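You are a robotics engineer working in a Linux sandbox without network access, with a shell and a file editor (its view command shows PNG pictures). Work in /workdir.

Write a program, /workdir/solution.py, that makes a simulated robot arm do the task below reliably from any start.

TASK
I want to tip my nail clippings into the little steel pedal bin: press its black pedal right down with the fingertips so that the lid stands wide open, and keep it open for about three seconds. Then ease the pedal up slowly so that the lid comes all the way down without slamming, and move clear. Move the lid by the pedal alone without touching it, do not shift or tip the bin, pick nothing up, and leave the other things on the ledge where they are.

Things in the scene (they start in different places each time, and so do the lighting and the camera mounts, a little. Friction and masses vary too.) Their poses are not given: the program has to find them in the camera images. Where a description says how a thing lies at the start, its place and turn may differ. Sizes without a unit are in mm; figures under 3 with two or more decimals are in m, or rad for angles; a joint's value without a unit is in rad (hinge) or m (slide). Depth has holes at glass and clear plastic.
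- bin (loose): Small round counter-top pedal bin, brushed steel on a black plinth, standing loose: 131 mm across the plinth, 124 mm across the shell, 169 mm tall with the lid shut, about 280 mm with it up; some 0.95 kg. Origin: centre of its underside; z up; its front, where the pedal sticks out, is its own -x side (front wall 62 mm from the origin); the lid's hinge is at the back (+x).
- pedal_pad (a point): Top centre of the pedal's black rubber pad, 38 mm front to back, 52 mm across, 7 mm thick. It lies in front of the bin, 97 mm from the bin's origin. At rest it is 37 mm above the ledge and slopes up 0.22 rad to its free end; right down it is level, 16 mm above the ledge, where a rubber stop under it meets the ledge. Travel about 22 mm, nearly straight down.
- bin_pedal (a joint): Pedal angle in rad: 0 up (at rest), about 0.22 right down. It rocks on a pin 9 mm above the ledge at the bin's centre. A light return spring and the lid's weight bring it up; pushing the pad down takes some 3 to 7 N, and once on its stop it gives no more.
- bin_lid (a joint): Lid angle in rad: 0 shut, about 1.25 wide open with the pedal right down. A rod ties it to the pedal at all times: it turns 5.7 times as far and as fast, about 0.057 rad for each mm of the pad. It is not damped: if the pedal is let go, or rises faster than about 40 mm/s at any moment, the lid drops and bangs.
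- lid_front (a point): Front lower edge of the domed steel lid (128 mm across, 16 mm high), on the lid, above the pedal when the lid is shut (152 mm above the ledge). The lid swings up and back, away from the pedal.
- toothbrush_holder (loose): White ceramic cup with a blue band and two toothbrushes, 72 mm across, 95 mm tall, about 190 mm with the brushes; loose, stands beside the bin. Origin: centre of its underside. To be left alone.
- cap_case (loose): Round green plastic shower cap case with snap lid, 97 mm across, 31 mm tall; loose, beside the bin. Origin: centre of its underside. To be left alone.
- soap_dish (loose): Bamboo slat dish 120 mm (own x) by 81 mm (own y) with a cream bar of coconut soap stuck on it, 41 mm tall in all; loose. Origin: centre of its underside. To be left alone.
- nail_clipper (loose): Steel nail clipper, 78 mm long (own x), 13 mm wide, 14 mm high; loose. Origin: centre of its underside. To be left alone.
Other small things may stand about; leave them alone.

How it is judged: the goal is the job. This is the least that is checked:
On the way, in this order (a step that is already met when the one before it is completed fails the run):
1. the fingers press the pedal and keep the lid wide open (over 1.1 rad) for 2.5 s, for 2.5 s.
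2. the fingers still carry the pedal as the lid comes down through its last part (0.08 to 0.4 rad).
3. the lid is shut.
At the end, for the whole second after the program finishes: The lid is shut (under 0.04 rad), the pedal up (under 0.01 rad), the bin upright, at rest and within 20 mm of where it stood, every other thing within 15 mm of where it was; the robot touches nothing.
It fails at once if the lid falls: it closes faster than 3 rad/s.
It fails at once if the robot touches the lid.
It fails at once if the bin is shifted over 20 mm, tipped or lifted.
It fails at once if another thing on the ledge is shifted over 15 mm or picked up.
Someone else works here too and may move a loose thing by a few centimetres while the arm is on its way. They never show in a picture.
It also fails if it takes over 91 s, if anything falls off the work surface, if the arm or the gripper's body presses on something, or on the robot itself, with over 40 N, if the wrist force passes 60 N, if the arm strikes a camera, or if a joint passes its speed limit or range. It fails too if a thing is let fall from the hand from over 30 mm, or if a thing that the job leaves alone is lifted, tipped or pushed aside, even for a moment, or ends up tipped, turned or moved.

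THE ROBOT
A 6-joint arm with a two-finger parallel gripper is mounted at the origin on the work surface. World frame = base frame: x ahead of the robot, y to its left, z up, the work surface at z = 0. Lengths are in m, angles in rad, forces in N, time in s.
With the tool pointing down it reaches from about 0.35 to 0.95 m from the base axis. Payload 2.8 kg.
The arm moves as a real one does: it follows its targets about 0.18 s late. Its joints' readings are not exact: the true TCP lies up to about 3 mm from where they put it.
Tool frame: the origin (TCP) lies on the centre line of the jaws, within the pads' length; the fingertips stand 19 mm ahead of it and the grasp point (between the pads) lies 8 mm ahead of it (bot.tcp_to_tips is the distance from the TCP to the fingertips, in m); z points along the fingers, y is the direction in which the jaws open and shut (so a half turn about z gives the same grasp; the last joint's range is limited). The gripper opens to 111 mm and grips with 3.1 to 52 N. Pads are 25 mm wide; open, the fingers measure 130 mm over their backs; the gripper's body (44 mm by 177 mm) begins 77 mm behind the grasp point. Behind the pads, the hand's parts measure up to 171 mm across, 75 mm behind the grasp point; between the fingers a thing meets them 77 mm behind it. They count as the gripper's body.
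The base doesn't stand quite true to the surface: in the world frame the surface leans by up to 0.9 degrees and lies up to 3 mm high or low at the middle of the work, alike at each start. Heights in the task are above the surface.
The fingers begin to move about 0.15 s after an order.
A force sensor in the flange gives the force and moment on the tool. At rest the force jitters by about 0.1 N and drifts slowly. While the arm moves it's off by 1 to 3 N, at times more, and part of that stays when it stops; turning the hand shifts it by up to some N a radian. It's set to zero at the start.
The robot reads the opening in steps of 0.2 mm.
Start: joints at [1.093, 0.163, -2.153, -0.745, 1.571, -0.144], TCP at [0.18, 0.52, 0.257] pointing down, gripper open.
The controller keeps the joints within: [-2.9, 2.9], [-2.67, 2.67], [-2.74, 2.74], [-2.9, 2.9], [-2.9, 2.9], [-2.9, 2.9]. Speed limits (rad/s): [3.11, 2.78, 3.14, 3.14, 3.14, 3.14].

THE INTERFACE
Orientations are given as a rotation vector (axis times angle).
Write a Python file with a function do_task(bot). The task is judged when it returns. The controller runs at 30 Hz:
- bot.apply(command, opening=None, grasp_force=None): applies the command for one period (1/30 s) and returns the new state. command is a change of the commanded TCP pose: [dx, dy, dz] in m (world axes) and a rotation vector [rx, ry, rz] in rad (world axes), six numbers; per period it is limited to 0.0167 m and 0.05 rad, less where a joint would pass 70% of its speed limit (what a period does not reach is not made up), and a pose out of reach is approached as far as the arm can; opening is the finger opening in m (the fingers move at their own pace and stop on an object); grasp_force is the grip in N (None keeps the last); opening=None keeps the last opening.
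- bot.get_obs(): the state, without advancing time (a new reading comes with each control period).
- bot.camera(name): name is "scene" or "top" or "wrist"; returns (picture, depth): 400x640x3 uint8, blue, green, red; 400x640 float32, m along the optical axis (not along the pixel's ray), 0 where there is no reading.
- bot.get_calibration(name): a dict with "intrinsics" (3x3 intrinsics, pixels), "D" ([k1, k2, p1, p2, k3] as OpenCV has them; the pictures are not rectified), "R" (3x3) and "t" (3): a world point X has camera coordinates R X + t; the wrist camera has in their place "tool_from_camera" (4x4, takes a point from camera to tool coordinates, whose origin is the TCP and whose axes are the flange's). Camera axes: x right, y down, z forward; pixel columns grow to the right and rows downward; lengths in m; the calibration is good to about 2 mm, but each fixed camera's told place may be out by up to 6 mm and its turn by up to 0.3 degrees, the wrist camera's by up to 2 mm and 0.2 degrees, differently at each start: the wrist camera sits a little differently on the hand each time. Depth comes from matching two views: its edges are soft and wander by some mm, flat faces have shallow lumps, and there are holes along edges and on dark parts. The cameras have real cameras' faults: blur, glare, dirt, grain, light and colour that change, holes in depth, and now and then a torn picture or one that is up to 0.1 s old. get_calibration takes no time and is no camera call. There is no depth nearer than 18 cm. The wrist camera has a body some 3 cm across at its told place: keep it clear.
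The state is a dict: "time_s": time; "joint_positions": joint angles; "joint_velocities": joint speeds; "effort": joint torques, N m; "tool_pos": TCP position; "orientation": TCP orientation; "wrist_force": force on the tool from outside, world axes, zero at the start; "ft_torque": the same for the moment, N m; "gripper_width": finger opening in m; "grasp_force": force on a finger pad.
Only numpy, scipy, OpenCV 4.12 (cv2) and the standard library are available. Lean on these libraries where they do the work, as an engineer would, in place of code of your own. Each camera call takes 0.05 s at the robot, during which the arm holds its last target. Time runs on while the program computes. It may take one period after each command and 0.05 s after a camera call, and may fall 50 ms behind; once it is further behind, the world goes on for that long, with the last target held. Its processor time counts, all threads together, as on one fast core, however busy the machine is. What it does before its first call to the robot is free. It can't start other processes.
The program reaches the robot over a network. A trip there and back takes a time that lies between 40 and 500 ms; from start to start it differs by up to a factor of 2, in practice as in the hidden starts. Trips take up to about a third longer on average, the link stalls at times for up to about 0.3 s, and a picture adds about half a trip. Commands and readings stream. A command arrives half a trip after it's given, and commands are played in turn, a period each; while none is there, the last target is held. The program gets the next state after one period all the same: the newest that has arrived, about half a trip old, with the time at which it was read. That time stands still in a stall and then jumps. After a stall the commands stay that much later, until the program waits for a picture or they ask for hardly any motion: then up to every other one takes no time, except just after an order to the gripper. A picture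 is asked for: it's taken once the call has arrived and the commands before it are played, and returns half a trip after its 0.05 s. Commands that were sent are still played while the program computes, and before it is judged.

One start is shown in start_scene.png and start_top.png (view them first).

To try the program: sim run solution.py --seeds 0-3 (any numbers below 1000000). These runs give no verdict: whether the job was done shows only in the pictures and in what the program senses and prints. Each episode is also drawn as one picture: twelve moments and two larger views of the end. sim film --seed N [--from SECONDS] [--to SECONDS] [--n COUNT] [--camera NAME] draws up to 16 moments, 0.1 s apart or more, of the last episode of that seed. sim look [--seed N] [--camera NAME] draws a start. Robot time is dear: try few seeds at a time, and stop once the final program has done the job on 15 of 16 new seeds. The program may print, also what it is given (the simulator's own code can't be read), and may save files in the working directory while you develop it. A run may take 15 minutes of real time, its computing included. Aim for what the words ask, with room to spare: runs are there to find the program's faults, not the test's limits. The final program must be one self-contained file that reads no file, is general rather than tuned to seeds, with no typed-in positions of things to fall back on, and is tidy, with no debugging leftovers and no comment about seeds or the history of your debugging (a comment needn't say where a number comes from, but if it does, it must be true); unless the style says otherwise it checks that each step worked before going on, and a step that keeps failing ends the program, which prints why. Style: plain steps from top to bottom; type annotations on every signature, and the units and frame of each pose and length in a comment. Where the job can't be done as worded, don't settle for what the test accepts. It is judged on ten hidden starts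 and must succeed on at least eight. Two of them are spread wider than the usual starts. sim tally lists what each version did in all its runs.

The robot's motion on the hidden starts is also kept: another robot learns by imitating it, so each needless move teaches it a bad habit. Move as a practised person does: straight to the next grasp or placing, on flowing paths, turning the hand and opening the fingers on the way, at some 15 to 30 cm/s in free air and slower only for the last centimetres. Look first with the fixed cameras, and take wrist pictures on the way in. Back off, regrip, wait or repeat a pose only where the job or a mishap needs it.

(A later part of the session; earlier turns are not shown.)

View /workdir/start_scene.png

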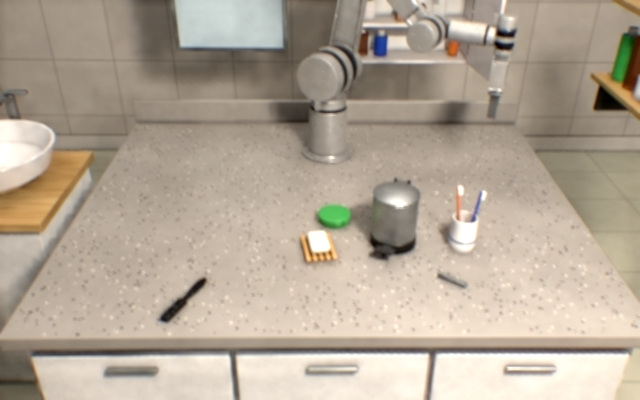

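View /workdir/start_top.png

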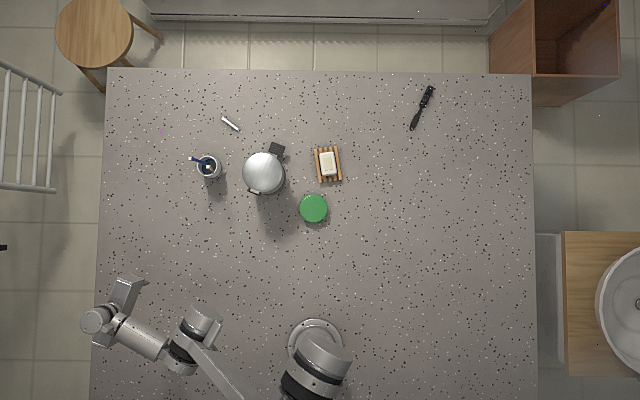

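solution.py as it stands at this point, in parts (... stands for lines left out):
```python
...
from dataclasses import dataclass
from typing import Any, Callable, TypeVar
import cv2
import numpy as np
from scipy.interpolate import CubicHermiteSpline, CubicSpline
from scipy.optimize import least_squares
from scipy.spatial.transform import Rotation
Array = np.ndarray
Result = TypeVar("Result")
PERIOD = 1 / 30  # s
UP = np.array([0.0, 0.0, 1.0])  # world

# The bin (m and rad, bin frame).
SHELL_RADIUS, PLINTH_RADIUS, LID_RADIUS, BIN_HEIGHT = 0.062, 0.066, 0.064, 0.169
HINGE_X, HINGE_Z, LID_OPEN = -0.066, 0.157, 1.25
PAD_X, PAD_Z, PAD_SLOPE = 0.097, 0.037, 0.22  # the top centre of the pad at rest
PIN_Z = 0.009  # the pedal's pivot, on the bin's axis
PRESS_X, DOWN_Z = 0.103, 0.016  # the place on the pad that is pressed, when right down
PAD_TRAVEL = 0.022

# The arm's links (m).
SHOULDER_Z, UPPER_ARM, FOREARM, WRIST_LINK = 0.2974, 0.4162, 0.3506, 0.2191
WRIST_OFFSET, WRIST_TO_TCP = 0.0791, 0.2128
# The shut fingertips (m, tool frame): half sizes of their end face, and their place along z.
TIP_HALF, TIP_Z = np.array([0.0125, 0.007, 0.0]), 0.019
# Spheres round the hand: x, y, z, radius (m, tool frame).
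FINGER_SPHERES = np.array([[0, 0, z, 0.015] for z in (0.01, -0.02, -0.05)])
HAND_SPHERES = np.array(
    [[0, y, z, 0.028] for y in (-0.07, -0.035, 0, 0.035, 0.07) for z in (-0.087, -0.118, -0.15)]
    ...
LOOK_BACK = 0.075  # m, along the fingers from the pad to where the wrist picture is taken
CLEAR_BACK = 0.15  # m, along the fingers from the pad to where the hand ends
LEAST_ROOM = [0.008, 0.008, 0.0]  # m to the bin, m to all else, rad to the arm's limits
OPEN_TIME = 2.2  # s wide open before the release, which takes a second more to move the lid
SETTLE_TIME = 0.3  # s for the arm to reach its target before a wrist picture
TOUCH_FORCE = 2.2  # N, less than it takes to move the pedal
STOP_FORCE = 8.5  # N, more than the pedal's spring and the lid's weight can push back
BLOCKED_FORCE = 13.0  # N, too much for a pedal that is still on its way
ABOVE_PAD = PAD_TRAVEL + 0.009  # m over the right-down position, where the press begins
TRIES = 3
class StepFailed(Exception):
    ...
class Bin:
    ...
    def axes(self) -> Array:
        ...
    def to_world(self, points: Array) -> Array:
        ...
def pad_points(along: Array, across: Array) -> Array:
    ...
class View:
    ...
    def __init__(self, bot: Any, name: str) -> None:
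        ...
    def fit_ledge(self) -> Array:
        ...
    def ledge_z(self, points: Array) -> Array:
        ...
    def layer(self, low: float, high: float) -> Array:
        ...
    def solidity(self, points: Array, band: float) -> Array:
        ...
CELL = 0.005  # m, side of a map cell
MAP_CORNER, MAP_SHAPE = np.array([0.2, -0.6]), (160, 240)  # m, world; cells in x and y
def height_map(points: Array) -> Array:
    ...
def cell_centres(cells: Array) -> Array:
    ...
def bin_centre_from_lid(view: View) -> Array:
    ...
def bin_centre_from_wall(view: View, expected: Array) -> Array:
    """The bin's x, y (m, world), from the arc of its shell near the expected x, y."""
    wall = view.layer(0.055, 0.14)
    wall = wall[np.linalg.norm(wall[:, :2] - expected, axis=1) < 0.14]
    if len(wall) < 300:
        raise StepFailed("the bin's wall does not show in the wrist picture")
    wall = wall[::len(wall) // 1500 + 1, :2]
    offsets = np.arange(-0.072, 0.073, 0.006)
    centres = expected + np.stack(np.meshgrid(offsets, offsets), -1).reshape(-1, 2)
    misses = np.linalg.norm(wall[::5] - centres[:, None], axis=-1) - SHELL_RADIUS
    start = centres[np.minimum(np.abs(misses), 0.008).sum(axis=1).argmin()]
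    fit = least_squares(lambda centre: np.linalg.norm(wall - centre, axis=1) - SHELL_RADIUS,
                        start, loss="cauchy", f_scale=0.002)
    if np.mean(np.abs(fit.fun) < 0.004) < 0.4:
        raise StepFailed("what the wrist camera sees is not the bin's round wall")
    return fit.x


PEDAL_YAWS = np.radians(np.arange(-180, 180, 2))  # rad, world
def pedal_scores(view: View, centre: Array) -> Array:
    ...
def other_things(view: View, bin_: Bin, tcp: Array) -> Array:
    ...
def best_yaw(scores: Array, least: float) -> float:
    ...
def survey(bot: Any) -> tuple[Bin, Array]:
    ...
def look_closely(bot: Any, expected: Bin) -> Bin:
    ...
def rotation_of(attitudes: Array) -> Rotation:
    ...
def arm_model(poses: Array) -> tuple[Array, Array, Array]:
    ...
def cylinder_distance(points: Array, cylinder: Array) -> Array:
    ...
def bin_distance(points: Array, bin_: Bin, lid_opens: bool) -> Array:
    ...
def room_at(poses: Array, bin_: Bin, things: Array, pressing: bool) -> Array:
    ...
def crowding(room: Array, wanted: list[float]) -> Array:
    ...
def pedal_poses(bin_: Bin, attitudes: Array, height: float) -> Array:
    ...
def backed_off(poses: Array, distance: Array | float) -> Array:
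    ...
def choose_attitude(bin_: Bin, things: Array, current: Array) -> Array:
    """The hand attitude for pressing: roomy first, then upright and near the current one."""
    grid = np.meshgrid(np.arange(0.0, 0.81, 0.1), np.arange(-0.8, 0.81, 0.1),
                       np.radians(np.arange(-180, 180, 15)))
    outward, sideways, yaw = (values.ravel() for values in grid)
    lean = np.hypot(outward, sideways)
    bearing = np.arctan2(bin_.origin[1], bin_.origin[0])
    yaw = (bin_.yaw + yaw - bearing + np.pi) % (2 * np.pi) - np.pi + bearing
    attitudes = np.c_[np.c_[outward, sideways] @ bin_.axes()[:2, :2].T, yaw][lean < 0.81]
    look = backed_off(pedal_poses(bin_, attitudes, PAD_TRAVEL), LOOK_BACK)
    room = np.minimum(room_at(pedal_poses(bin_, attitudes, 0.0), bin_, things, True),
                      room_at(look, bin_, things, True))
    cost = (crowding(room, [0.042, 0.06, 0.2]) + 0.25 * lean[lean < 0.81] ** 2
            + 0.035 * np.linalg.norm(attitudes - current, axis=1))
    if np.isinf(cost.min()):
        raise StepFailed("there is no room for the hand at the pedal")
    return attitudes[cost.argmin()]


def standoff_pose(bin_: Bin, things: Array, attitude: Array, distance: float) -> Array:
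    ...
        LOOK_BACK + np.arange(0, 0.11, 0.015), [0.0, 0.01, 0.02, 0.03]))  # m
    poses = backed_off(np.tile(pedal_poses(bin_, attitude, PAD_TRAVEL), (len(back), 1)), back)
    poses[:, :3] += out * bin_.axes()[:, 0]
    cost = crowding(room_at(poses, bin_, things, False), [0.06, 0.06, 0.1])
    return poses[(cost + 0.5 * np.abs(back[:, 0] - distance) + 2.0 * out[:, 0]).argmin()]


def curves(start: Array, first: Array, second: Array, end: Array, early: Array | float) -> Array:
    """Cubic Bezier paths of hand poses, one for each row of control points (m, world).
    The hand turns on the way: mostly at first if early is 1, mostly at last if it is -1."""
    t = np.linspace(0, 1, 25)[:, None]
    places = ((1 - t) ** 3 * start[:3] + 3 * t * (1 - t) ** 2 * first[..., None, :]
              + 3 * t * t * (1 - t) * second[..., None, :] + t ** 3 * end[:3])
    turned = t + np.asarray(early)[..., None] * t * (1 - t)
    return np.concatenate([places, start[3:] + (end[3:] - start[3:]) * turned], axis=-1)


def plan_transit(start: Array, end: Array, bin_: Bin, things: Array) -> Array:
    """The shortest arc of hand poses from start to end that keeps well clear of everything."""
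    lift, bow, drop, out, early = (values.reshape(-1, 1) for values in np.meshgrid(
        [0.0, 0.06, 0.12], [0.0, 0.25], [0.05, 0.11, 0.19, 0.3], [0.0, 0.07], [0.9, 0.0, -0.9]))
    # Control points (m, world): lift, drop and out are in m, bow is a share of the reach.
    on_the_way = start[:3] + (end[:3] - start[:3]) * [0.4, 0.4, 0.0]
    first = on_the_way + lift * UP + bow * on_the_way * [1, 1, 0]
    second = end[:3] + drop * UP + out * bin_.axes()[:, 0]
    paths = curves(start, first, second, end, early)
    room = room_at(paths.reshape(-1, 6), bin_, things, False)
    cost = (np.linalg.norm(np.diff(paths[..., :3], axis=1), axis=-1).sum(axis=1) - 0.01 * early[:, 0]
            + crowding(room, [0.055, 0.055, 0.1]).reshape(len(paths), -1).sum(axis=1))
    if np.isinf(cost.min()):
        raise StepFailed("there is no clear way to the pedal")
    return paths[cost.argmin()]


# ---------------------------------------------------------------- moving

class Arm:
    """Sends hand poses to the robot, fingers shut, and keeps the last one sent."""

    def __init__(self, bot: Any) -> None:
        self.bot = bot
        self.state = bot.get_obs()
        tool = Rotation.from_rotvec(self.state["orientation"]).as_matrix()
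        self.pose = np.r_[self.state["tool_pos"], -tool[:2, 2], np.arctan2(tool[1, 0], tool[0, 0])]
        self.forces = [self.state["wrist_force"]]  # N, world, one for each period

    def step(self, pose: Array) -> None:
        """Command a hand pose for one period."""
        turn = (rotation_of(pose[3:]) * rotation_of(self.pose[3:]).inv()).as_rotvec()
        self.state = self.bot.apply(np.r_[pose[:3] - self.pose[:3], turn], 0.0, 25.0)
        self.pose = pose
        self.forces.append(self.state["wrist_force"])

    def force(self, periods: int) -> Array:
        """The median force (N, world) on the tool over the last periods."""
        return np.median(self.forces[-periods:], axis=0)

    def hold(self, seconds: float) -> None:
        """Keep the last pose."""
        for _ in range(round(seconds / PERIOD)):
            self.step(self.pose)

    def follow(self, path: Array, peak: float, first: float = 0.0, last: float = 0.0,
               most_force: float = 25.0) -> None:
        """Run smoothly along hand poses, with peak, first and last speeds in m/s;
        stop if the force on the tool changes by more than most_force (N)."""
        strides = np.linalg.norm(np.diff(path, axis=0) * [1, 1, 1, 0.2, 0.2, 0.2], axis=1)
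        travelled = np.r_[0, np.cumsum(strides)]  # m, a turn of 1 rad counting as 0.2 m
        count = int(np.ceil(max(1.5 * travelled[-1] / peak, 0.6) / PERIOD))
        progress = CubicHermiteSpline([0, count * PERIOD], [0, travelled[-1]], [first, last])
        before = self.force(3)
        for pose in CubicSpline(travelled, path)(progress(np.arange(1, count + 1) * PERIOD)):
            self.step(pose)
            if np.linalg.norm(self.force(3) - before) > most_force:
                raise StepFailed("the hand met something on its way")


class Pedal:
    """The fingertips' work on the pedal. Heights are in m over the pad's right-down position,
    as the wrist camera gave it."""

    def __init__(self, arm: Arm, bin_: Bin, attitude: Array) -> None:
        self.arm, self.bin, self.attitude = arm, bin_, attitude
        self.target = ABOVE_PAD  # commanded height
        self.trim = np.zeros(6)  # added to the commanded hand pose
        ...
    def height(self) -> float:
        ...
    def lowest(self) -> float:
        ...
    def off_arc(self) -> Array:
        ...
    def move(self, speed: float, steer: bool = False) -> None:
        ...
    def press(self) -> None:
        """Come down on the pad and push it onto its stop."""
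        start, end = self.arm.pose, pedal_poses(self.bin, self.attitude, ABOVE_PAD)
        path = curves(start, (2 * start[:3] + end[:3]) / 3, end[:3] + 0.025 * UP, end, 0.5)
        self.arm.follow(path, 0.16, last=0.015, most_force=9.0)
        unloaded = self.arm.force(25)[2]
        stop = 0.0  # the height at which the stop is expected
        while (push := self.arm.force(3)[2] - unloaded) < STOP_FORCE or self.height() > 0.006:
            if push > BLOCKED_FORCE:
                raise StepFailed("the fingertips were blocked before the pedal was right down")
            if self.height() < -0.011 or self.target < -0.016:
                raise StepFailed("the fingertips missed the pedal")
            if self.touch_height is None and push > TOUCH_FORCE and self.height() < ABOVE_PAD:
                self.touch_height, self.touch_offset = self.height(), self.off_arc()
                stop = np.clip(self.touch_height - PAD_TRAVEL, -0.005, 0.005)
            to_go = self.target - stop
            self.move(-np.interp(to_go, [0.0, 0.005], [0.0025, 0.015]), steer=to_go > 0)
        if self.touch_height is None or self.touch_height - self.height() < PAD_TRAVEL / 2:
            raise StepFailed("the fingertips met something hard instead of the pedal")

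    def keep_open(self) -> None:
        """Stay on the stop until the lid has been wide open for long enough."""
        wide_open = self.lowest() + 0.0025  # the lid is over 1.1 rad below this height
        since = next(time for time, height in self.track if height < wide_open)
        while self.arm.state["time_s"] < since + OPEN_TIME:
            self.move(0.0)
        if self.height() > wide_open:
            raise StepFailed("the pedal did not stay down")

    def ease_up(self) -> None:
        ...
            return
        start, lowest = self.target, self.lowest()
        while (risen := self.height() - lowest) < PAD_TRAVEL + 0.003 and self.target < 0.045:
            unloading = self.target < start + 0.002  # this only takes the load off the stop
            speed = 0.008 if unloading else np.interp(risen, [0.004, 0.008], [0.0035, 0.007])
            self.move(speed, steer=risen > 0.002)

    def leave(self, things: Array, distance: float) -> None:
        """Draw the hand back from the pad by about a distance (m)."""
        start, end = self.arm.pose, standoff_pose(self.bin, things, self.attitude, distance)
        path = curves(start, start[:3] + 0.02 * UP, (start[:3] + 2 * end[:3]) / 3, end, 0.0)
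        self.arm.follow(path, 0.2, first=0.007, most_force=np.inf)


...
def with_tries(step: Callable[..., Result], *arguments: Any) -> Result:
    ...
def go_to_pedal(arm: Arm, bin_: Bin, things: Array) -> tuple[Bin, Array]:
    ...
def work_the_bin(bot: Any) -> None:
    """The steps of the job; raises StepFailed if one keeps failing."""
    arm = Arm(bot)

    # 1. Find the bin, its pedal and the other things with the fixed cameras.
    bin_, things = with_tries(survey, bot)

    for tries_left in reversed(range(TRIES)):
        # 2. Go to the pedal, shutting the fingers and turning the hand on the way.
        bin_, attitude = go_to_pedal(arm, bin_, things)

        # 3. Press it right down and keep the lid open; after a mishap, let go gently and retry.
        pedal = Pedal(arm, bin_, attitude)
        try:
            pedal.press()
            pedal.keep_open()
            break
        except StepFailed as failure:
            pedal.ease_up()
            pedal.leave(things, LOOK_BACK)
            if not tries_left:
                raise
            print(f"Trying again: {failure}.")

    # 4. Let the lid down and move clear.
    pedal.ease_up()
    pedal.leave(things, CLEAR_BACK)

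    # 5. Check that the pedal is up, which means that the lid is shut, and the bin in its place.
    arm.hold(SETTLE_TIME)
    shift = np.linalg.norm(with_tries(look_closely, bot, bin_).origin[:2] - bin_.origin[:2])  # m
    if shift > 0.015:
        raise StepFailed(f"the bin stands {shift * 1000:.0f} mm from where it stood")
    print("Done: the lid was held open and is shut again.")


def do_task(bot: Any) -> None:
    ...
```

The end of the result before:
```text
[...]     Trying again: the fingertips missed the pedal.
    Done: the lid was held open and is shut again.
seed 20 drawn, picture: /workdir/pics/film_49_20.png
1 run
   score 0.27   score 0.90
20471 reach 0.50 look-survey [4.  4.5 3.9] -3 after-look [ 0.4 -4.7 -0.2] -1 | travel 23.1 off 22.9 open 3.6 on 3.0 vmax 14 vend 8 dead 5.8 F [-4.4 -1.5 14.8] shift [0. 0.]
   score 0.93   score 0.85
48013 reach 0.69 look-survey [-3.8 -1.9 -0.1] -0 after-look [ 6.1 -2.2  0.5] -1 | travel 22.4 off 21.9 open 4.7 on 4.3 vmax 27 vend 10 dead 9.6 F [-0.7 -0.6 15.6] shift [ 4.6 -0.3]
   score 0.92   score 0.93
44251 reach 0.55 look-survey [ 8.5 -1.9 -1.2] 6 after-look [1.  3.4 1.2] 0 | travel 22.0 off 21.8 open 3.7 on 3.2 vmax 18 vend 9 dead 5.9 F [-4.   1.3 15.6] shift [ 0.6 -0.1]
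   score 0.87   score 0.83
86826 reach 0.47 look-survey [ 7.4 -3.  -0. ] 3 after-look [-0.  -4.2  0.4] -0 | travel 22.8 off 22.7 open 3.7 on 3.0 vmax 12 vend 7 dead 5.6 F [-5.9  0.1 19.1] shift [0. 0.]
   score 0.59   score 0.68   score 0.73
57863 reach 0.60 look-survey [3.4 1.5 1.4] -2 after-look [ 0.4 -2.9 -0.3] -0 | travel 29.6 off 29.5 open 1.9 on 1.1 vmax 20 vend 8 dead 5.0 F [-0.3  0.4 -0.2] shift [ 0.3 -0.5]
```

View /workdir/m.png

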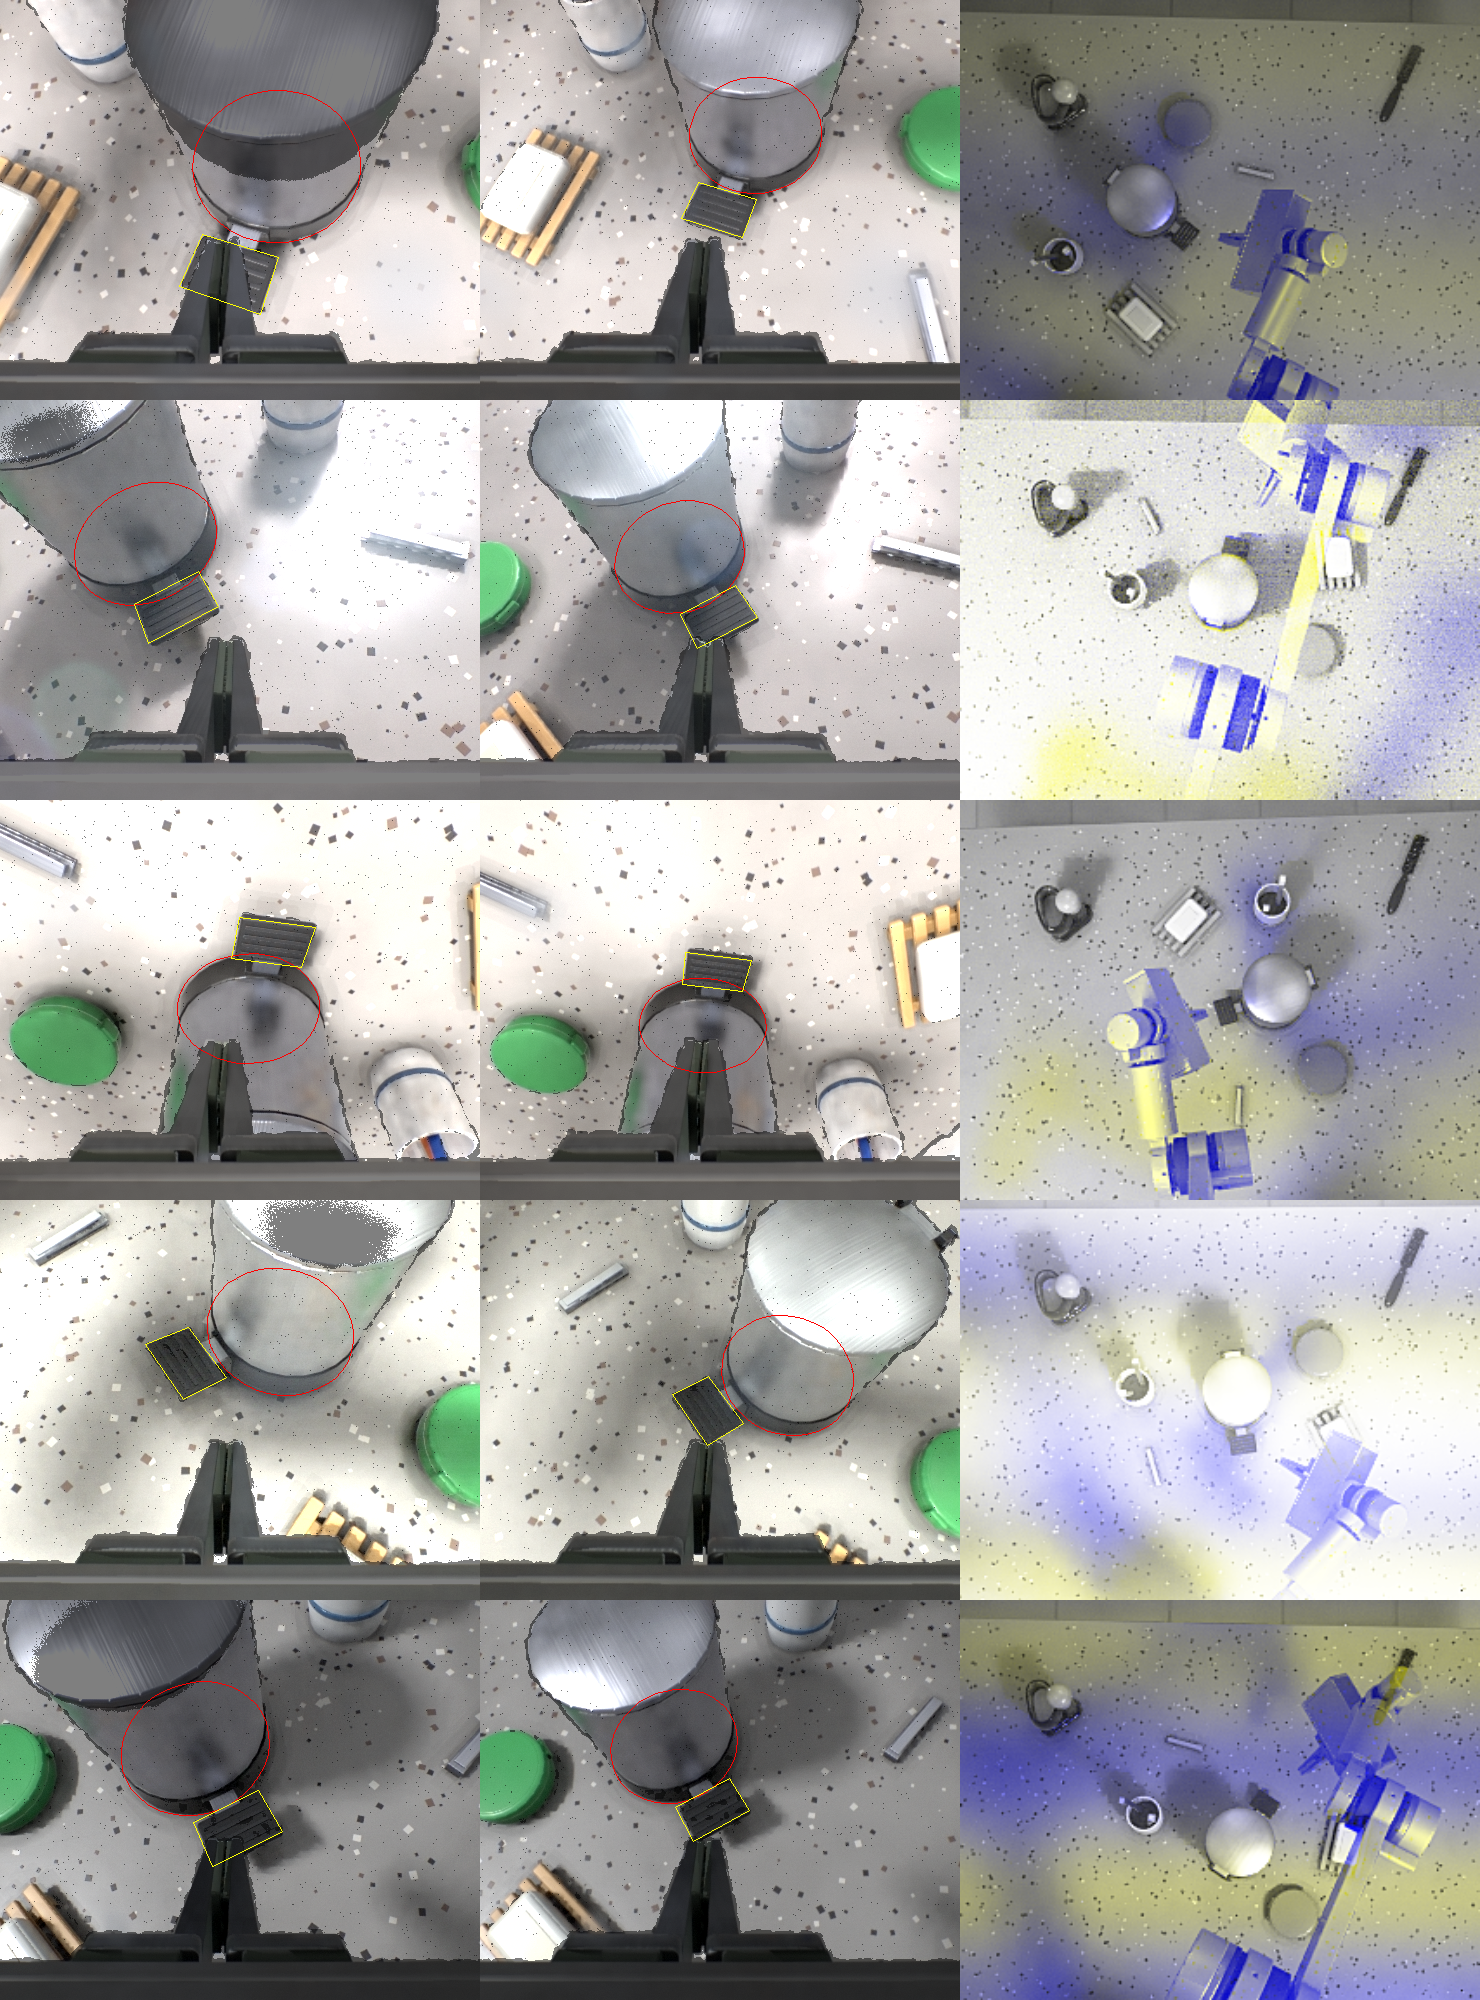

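```bash
cd /workdir; python3 drag.py 48013 6489; sed -n '139p;405p;565p' solution.py
```

View /workdir/m.png

```text
48013 shift (out,side) mm [ 4.6 -0.3]
6489 shift (out,side) mm [ 2.2 -0.3]
        return np.nan_to_num(np.interp(beyond, [-band, 0, band], [0, 1, -1])).reshape(points.shape[:-1])
    cost = (np.linalg.norm(np.diff(paths[..., :3], axis=1), axis=-1).sum(axis=1) - 0.01 * early[:, 0]
        if np.all(room_at(pedal_poses(bin_, attitude[None], 0.0), bin_, things, True).T > LEAST_ROOM):
```

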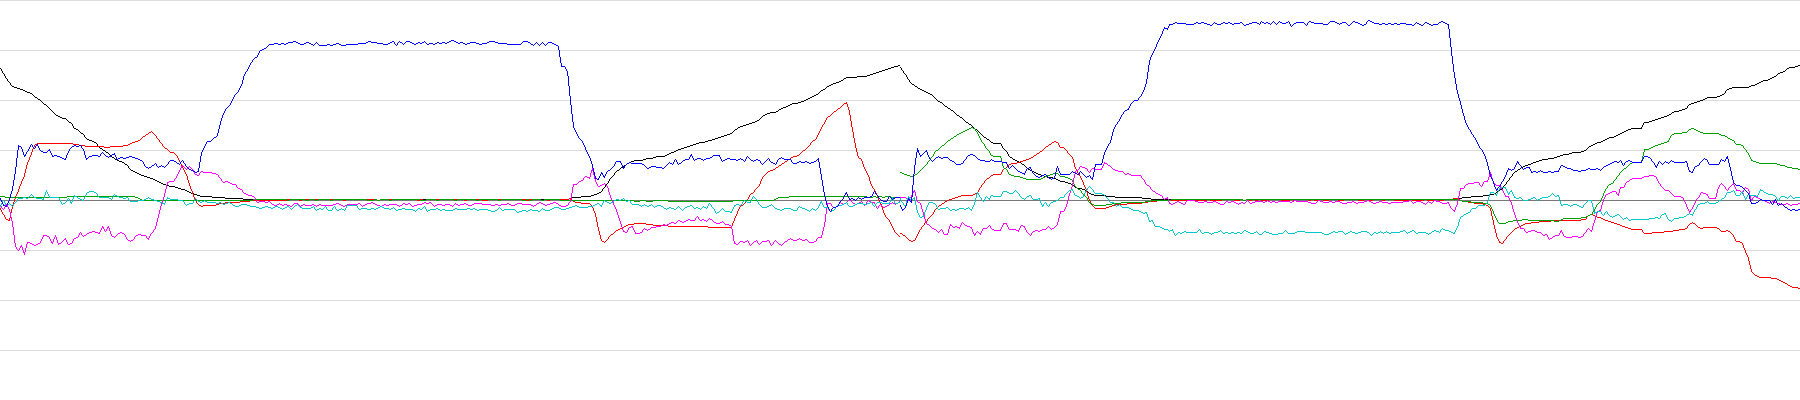

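```bash
cd /workdir; python3 - <<'E'
s=open('solution.py').read()
def rep(a,b):
    global s
    assert s.count(a)==1,a
    s=s.replace(a,b)
rep("        return np.nan_to_num(np.interp(beyond, [-band, 0, band], [0, 1, -1])).reshape(points.shape[:-1])",
"        solid = np.nan_to_num(np.interp(beyond, [-band, 0, band], [0, 1, -1]))\n        return solid.reshape(points.shape[:-1])")
rep("""    cost = (np.linalg.norm(np.diff(paths[..., :3], axis=1), axis=-1).sum(axis=1) - 0.01 * early[:, 0]
""","""    length = np.linalg.norm(np.diff(paths[..., :3], axis=1), axis=-1).sum(axis=1)  # m
    cost = (length - 0.01 * early[:, 0]
""")
rep("        if np.all(room_at(pedal_poses(bin_, attitude[None], 0.0), bin_, things, True).T > LEAST_ROOM):",
"        room = room_at(pedal_poses(bin_, attitude[None], 0.0), bin_, things, True)\n        if np.all(room.T > LEAST_ROOM):")
rep("        wide_open = self.lowest() + 0.0025  # the lid is over 1.1 rad below this height\n","        wide_open = self.lowest() + WIDE_OPEN\n")
rep("PAD_TRAVEL = 0.022\n","PAD_TRAVEL = 0.022\nWIDE_OPEN = 0.0025  # the lid is over 1.1 rad with the pad this near its stop\n")
rep('''    def leave(self''','''    def summary(self) -> str:
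        """What the arm's readings say about the press and the release."""
        times, heights = np.unique(self.track[1:], axis=0).T
        heights = heights - self.lowest()
        rise = np.diff(np.interp(np.arange(times[0], times[-1], 0.05), times, heights)) / 0.05
        return (f"pedal pressed {(self.touch_height - self.lowest()) * 1000:.0f} mm, "
                f"lid wide open for {np.ptp(times[heights < WIDE_OPEN]):.1f} s, "
                f"pedal let up at {rise.max() * 1000:.0f} mm/s at most")

    def leave(self''')
rep('''print("Done: the lid was held open and is shut again.")''','''print(f"Done: {pedal.summary()}, bin seen {shift * 1000:.0f} mm from where it stood.")''')
rep('''def curves(start: Array, first: Array, second: Array, end: Array, early''','''def curves(start: Array, first: Array, second: Array, end: Array, early''')
rep("    outward, sideways, yaw = (values.ravel() for values in grid)\n","    outward, sideways, yaw = (values.ravel() for values in grid)  # rad, bin frame\n")
rep("    offsets = np.arange(-0.072, 0.073, 0.006)\n","    offsets = np.arange(-0.072, 0.073, 0.006)  # m\n")
rep("        stop = 0.0  # the height","        stop = 0.0  # m, the height")
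rep("""    """+'"""The fingertips\' work on the pedal. Heights are in m over the pad\'s right-down position,\n    as the wrist camera gave it."""',"""    """+'"""The fingertips\' work on the pedal. Heights are in m over the pad\'s right-down position,\n    as the wrist camera gave it; speeds are in m/s and hand poses in the world frame."""')
open('solution.py','w').write(s)
E
python3 -m pyflakes solution.py 2>&1 | head -3; sim run solution.py --seeds 100-107 | grep -v printed
```

```text
seed 100: ran (19.7 s, 0.28 s of it while the program computed)
  peaks (forces smoothed over 0.04 s; joint_speed as a share of its limit): {'wrist_N': 18.54, 'joint_speed': 0.28}
    Done: pedal pressed 22 mm, lid wide open for 3.8 s, pedal let up at 17 mm/s at most, bin seen 5 mm from where it stood.
seed 101: ran (20.42 s, 0.29 s of it while the program computed)
  peaks (forces smoothed over 0.04 s; joint_speed as a share of its limit): {'wrist_N': 19.25, 'joint_speed': 0.18}
    Done: pedal pressed 22 mm, lid wide open for 4.1 s, pedal let up at 20 mm/s at most, bin seen 3 mm from where it stood.
seed 102: ran (19.93 s, 0.3 s of it while the program computed)
  peaks (forces smoothed over 0.04 s; joint_speed as a share of its limit): {'wrist_N': 18.95, 'joint_speed': 0.23}
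    Done: pedal pressed 22 mm, lid wide open for 4.4 s, pedal let up at 22 mm/s at most, bin seen 3 mm from where it stood.
seed 103: ran (19.94 s, 0.29 s of it while the program computed)
  peaks (forces smoothed over 0.04 s; joint_speed as a share of its limit): {'wrist_N': 17.01, 'joint_speed': 0.29}
    Done: pedal pressed 23 mm, lid wide open for 3.4 s, pedal let up at 14 mm/s at most, bin seen 1 mm from where it stood.
seed 104: ran (18.64 s, 0.28 s of it while the program computed)
  peaks (forces smoothed over 0.04 s; joint_speed as a share of its limit): {'wrist_N': 16.99, 'joint_speed': 0.35}
    Done: pedal pressed 23 mm, lid wide open for 3.5 s, pedal let up at 15 mm/s at most, bin seen 2 mm from where it stood.
seed 105: ran (19.74 s, 0.27 s of it while the program computed)
  peaks (forces smoothed over 0.04 s; joint_speed as a share of its limit): {'wrist_N': 17.03, 'joint_speed': 0.21}
    Done: pedal pressed 22 mm, lid wide open for 4.1 s, pedal let up at 16 mm/s at most, bin seen 2 mm from where it stood.
seed 106: ran (20.81 s, 0.27 s of it while the program computed)
  peaks (forces smoothed over 0.04 s; joint_speed as a share of its limit): {'wrist_N': 22.15, 'joint_speed': 0.31}
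    Done: pedal pressed 22 mm, lid wide open for 4.8 s, pedal let up at 25 mm/s at most, bin seen 5 mm from where it stood.
seed 107: ran (19.01 s, 0.28 s of it while the program computed)
  peaks (forces smoothed over 0.04 s; joint_speed as a share of its limit): {'wrist_N': 17.2, 'joint_speed': 0.27}
    Done: pedal pressed 22 mm, lid wide open for 3.5 s, pedal let up at 16 mm/s at most, bin seen 2 mm from where it stood.
seed 100 drawn, picture: /workdir/pics/film_57_100.png
seed 101 drawn, picture: /workdir/pics/film_57_101.png
seed 102 drawn, picture: /workdir/pics/film_57_102.png
seed 103 drawn, picture: /workdir/pics/film_57_103.png
seed 104 drawn, picture: /workdir/pics/film_57_104.png
seed 105 drawn, picture: /workdir/pics/film_57_105.png
seed 106 drawn, picture: /workdir/pics/film_57_106.png
seed 107 drawn, picture: /workdir/pics/film_57_107.png
8 run
```

View /workdir/pics/film_57_106.png

```bash
cd /workdir; cat > mont.py <<'E'
import sys,cv2,numpy as np
rows=[]
for f in sys.argv[1:]:
    i=cv2.imread(f);c=lambda k:cv2.resize(i[k//4*225:k//4*225+225,k%4*300:k%4*300+300][30:190,60:260],None,fx=1.6,fy=1.6,interpolation=cv2.INTER_CUBIC)
    r=np.hstack([c(k) for k in (0,2,3,6,11)]+[cv2.resize(i[675:,600:][70:370,130:480],(300,256))]);cv2.putText(r,f[-7:-4],(5,20),0,.7,(0,255,255),2);rows.append(r)
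cv2.imwrite('m.png',np.vstack(rows))
E
python3 mont.py pics/film_57_10*.png
```

View /workdir/m.png

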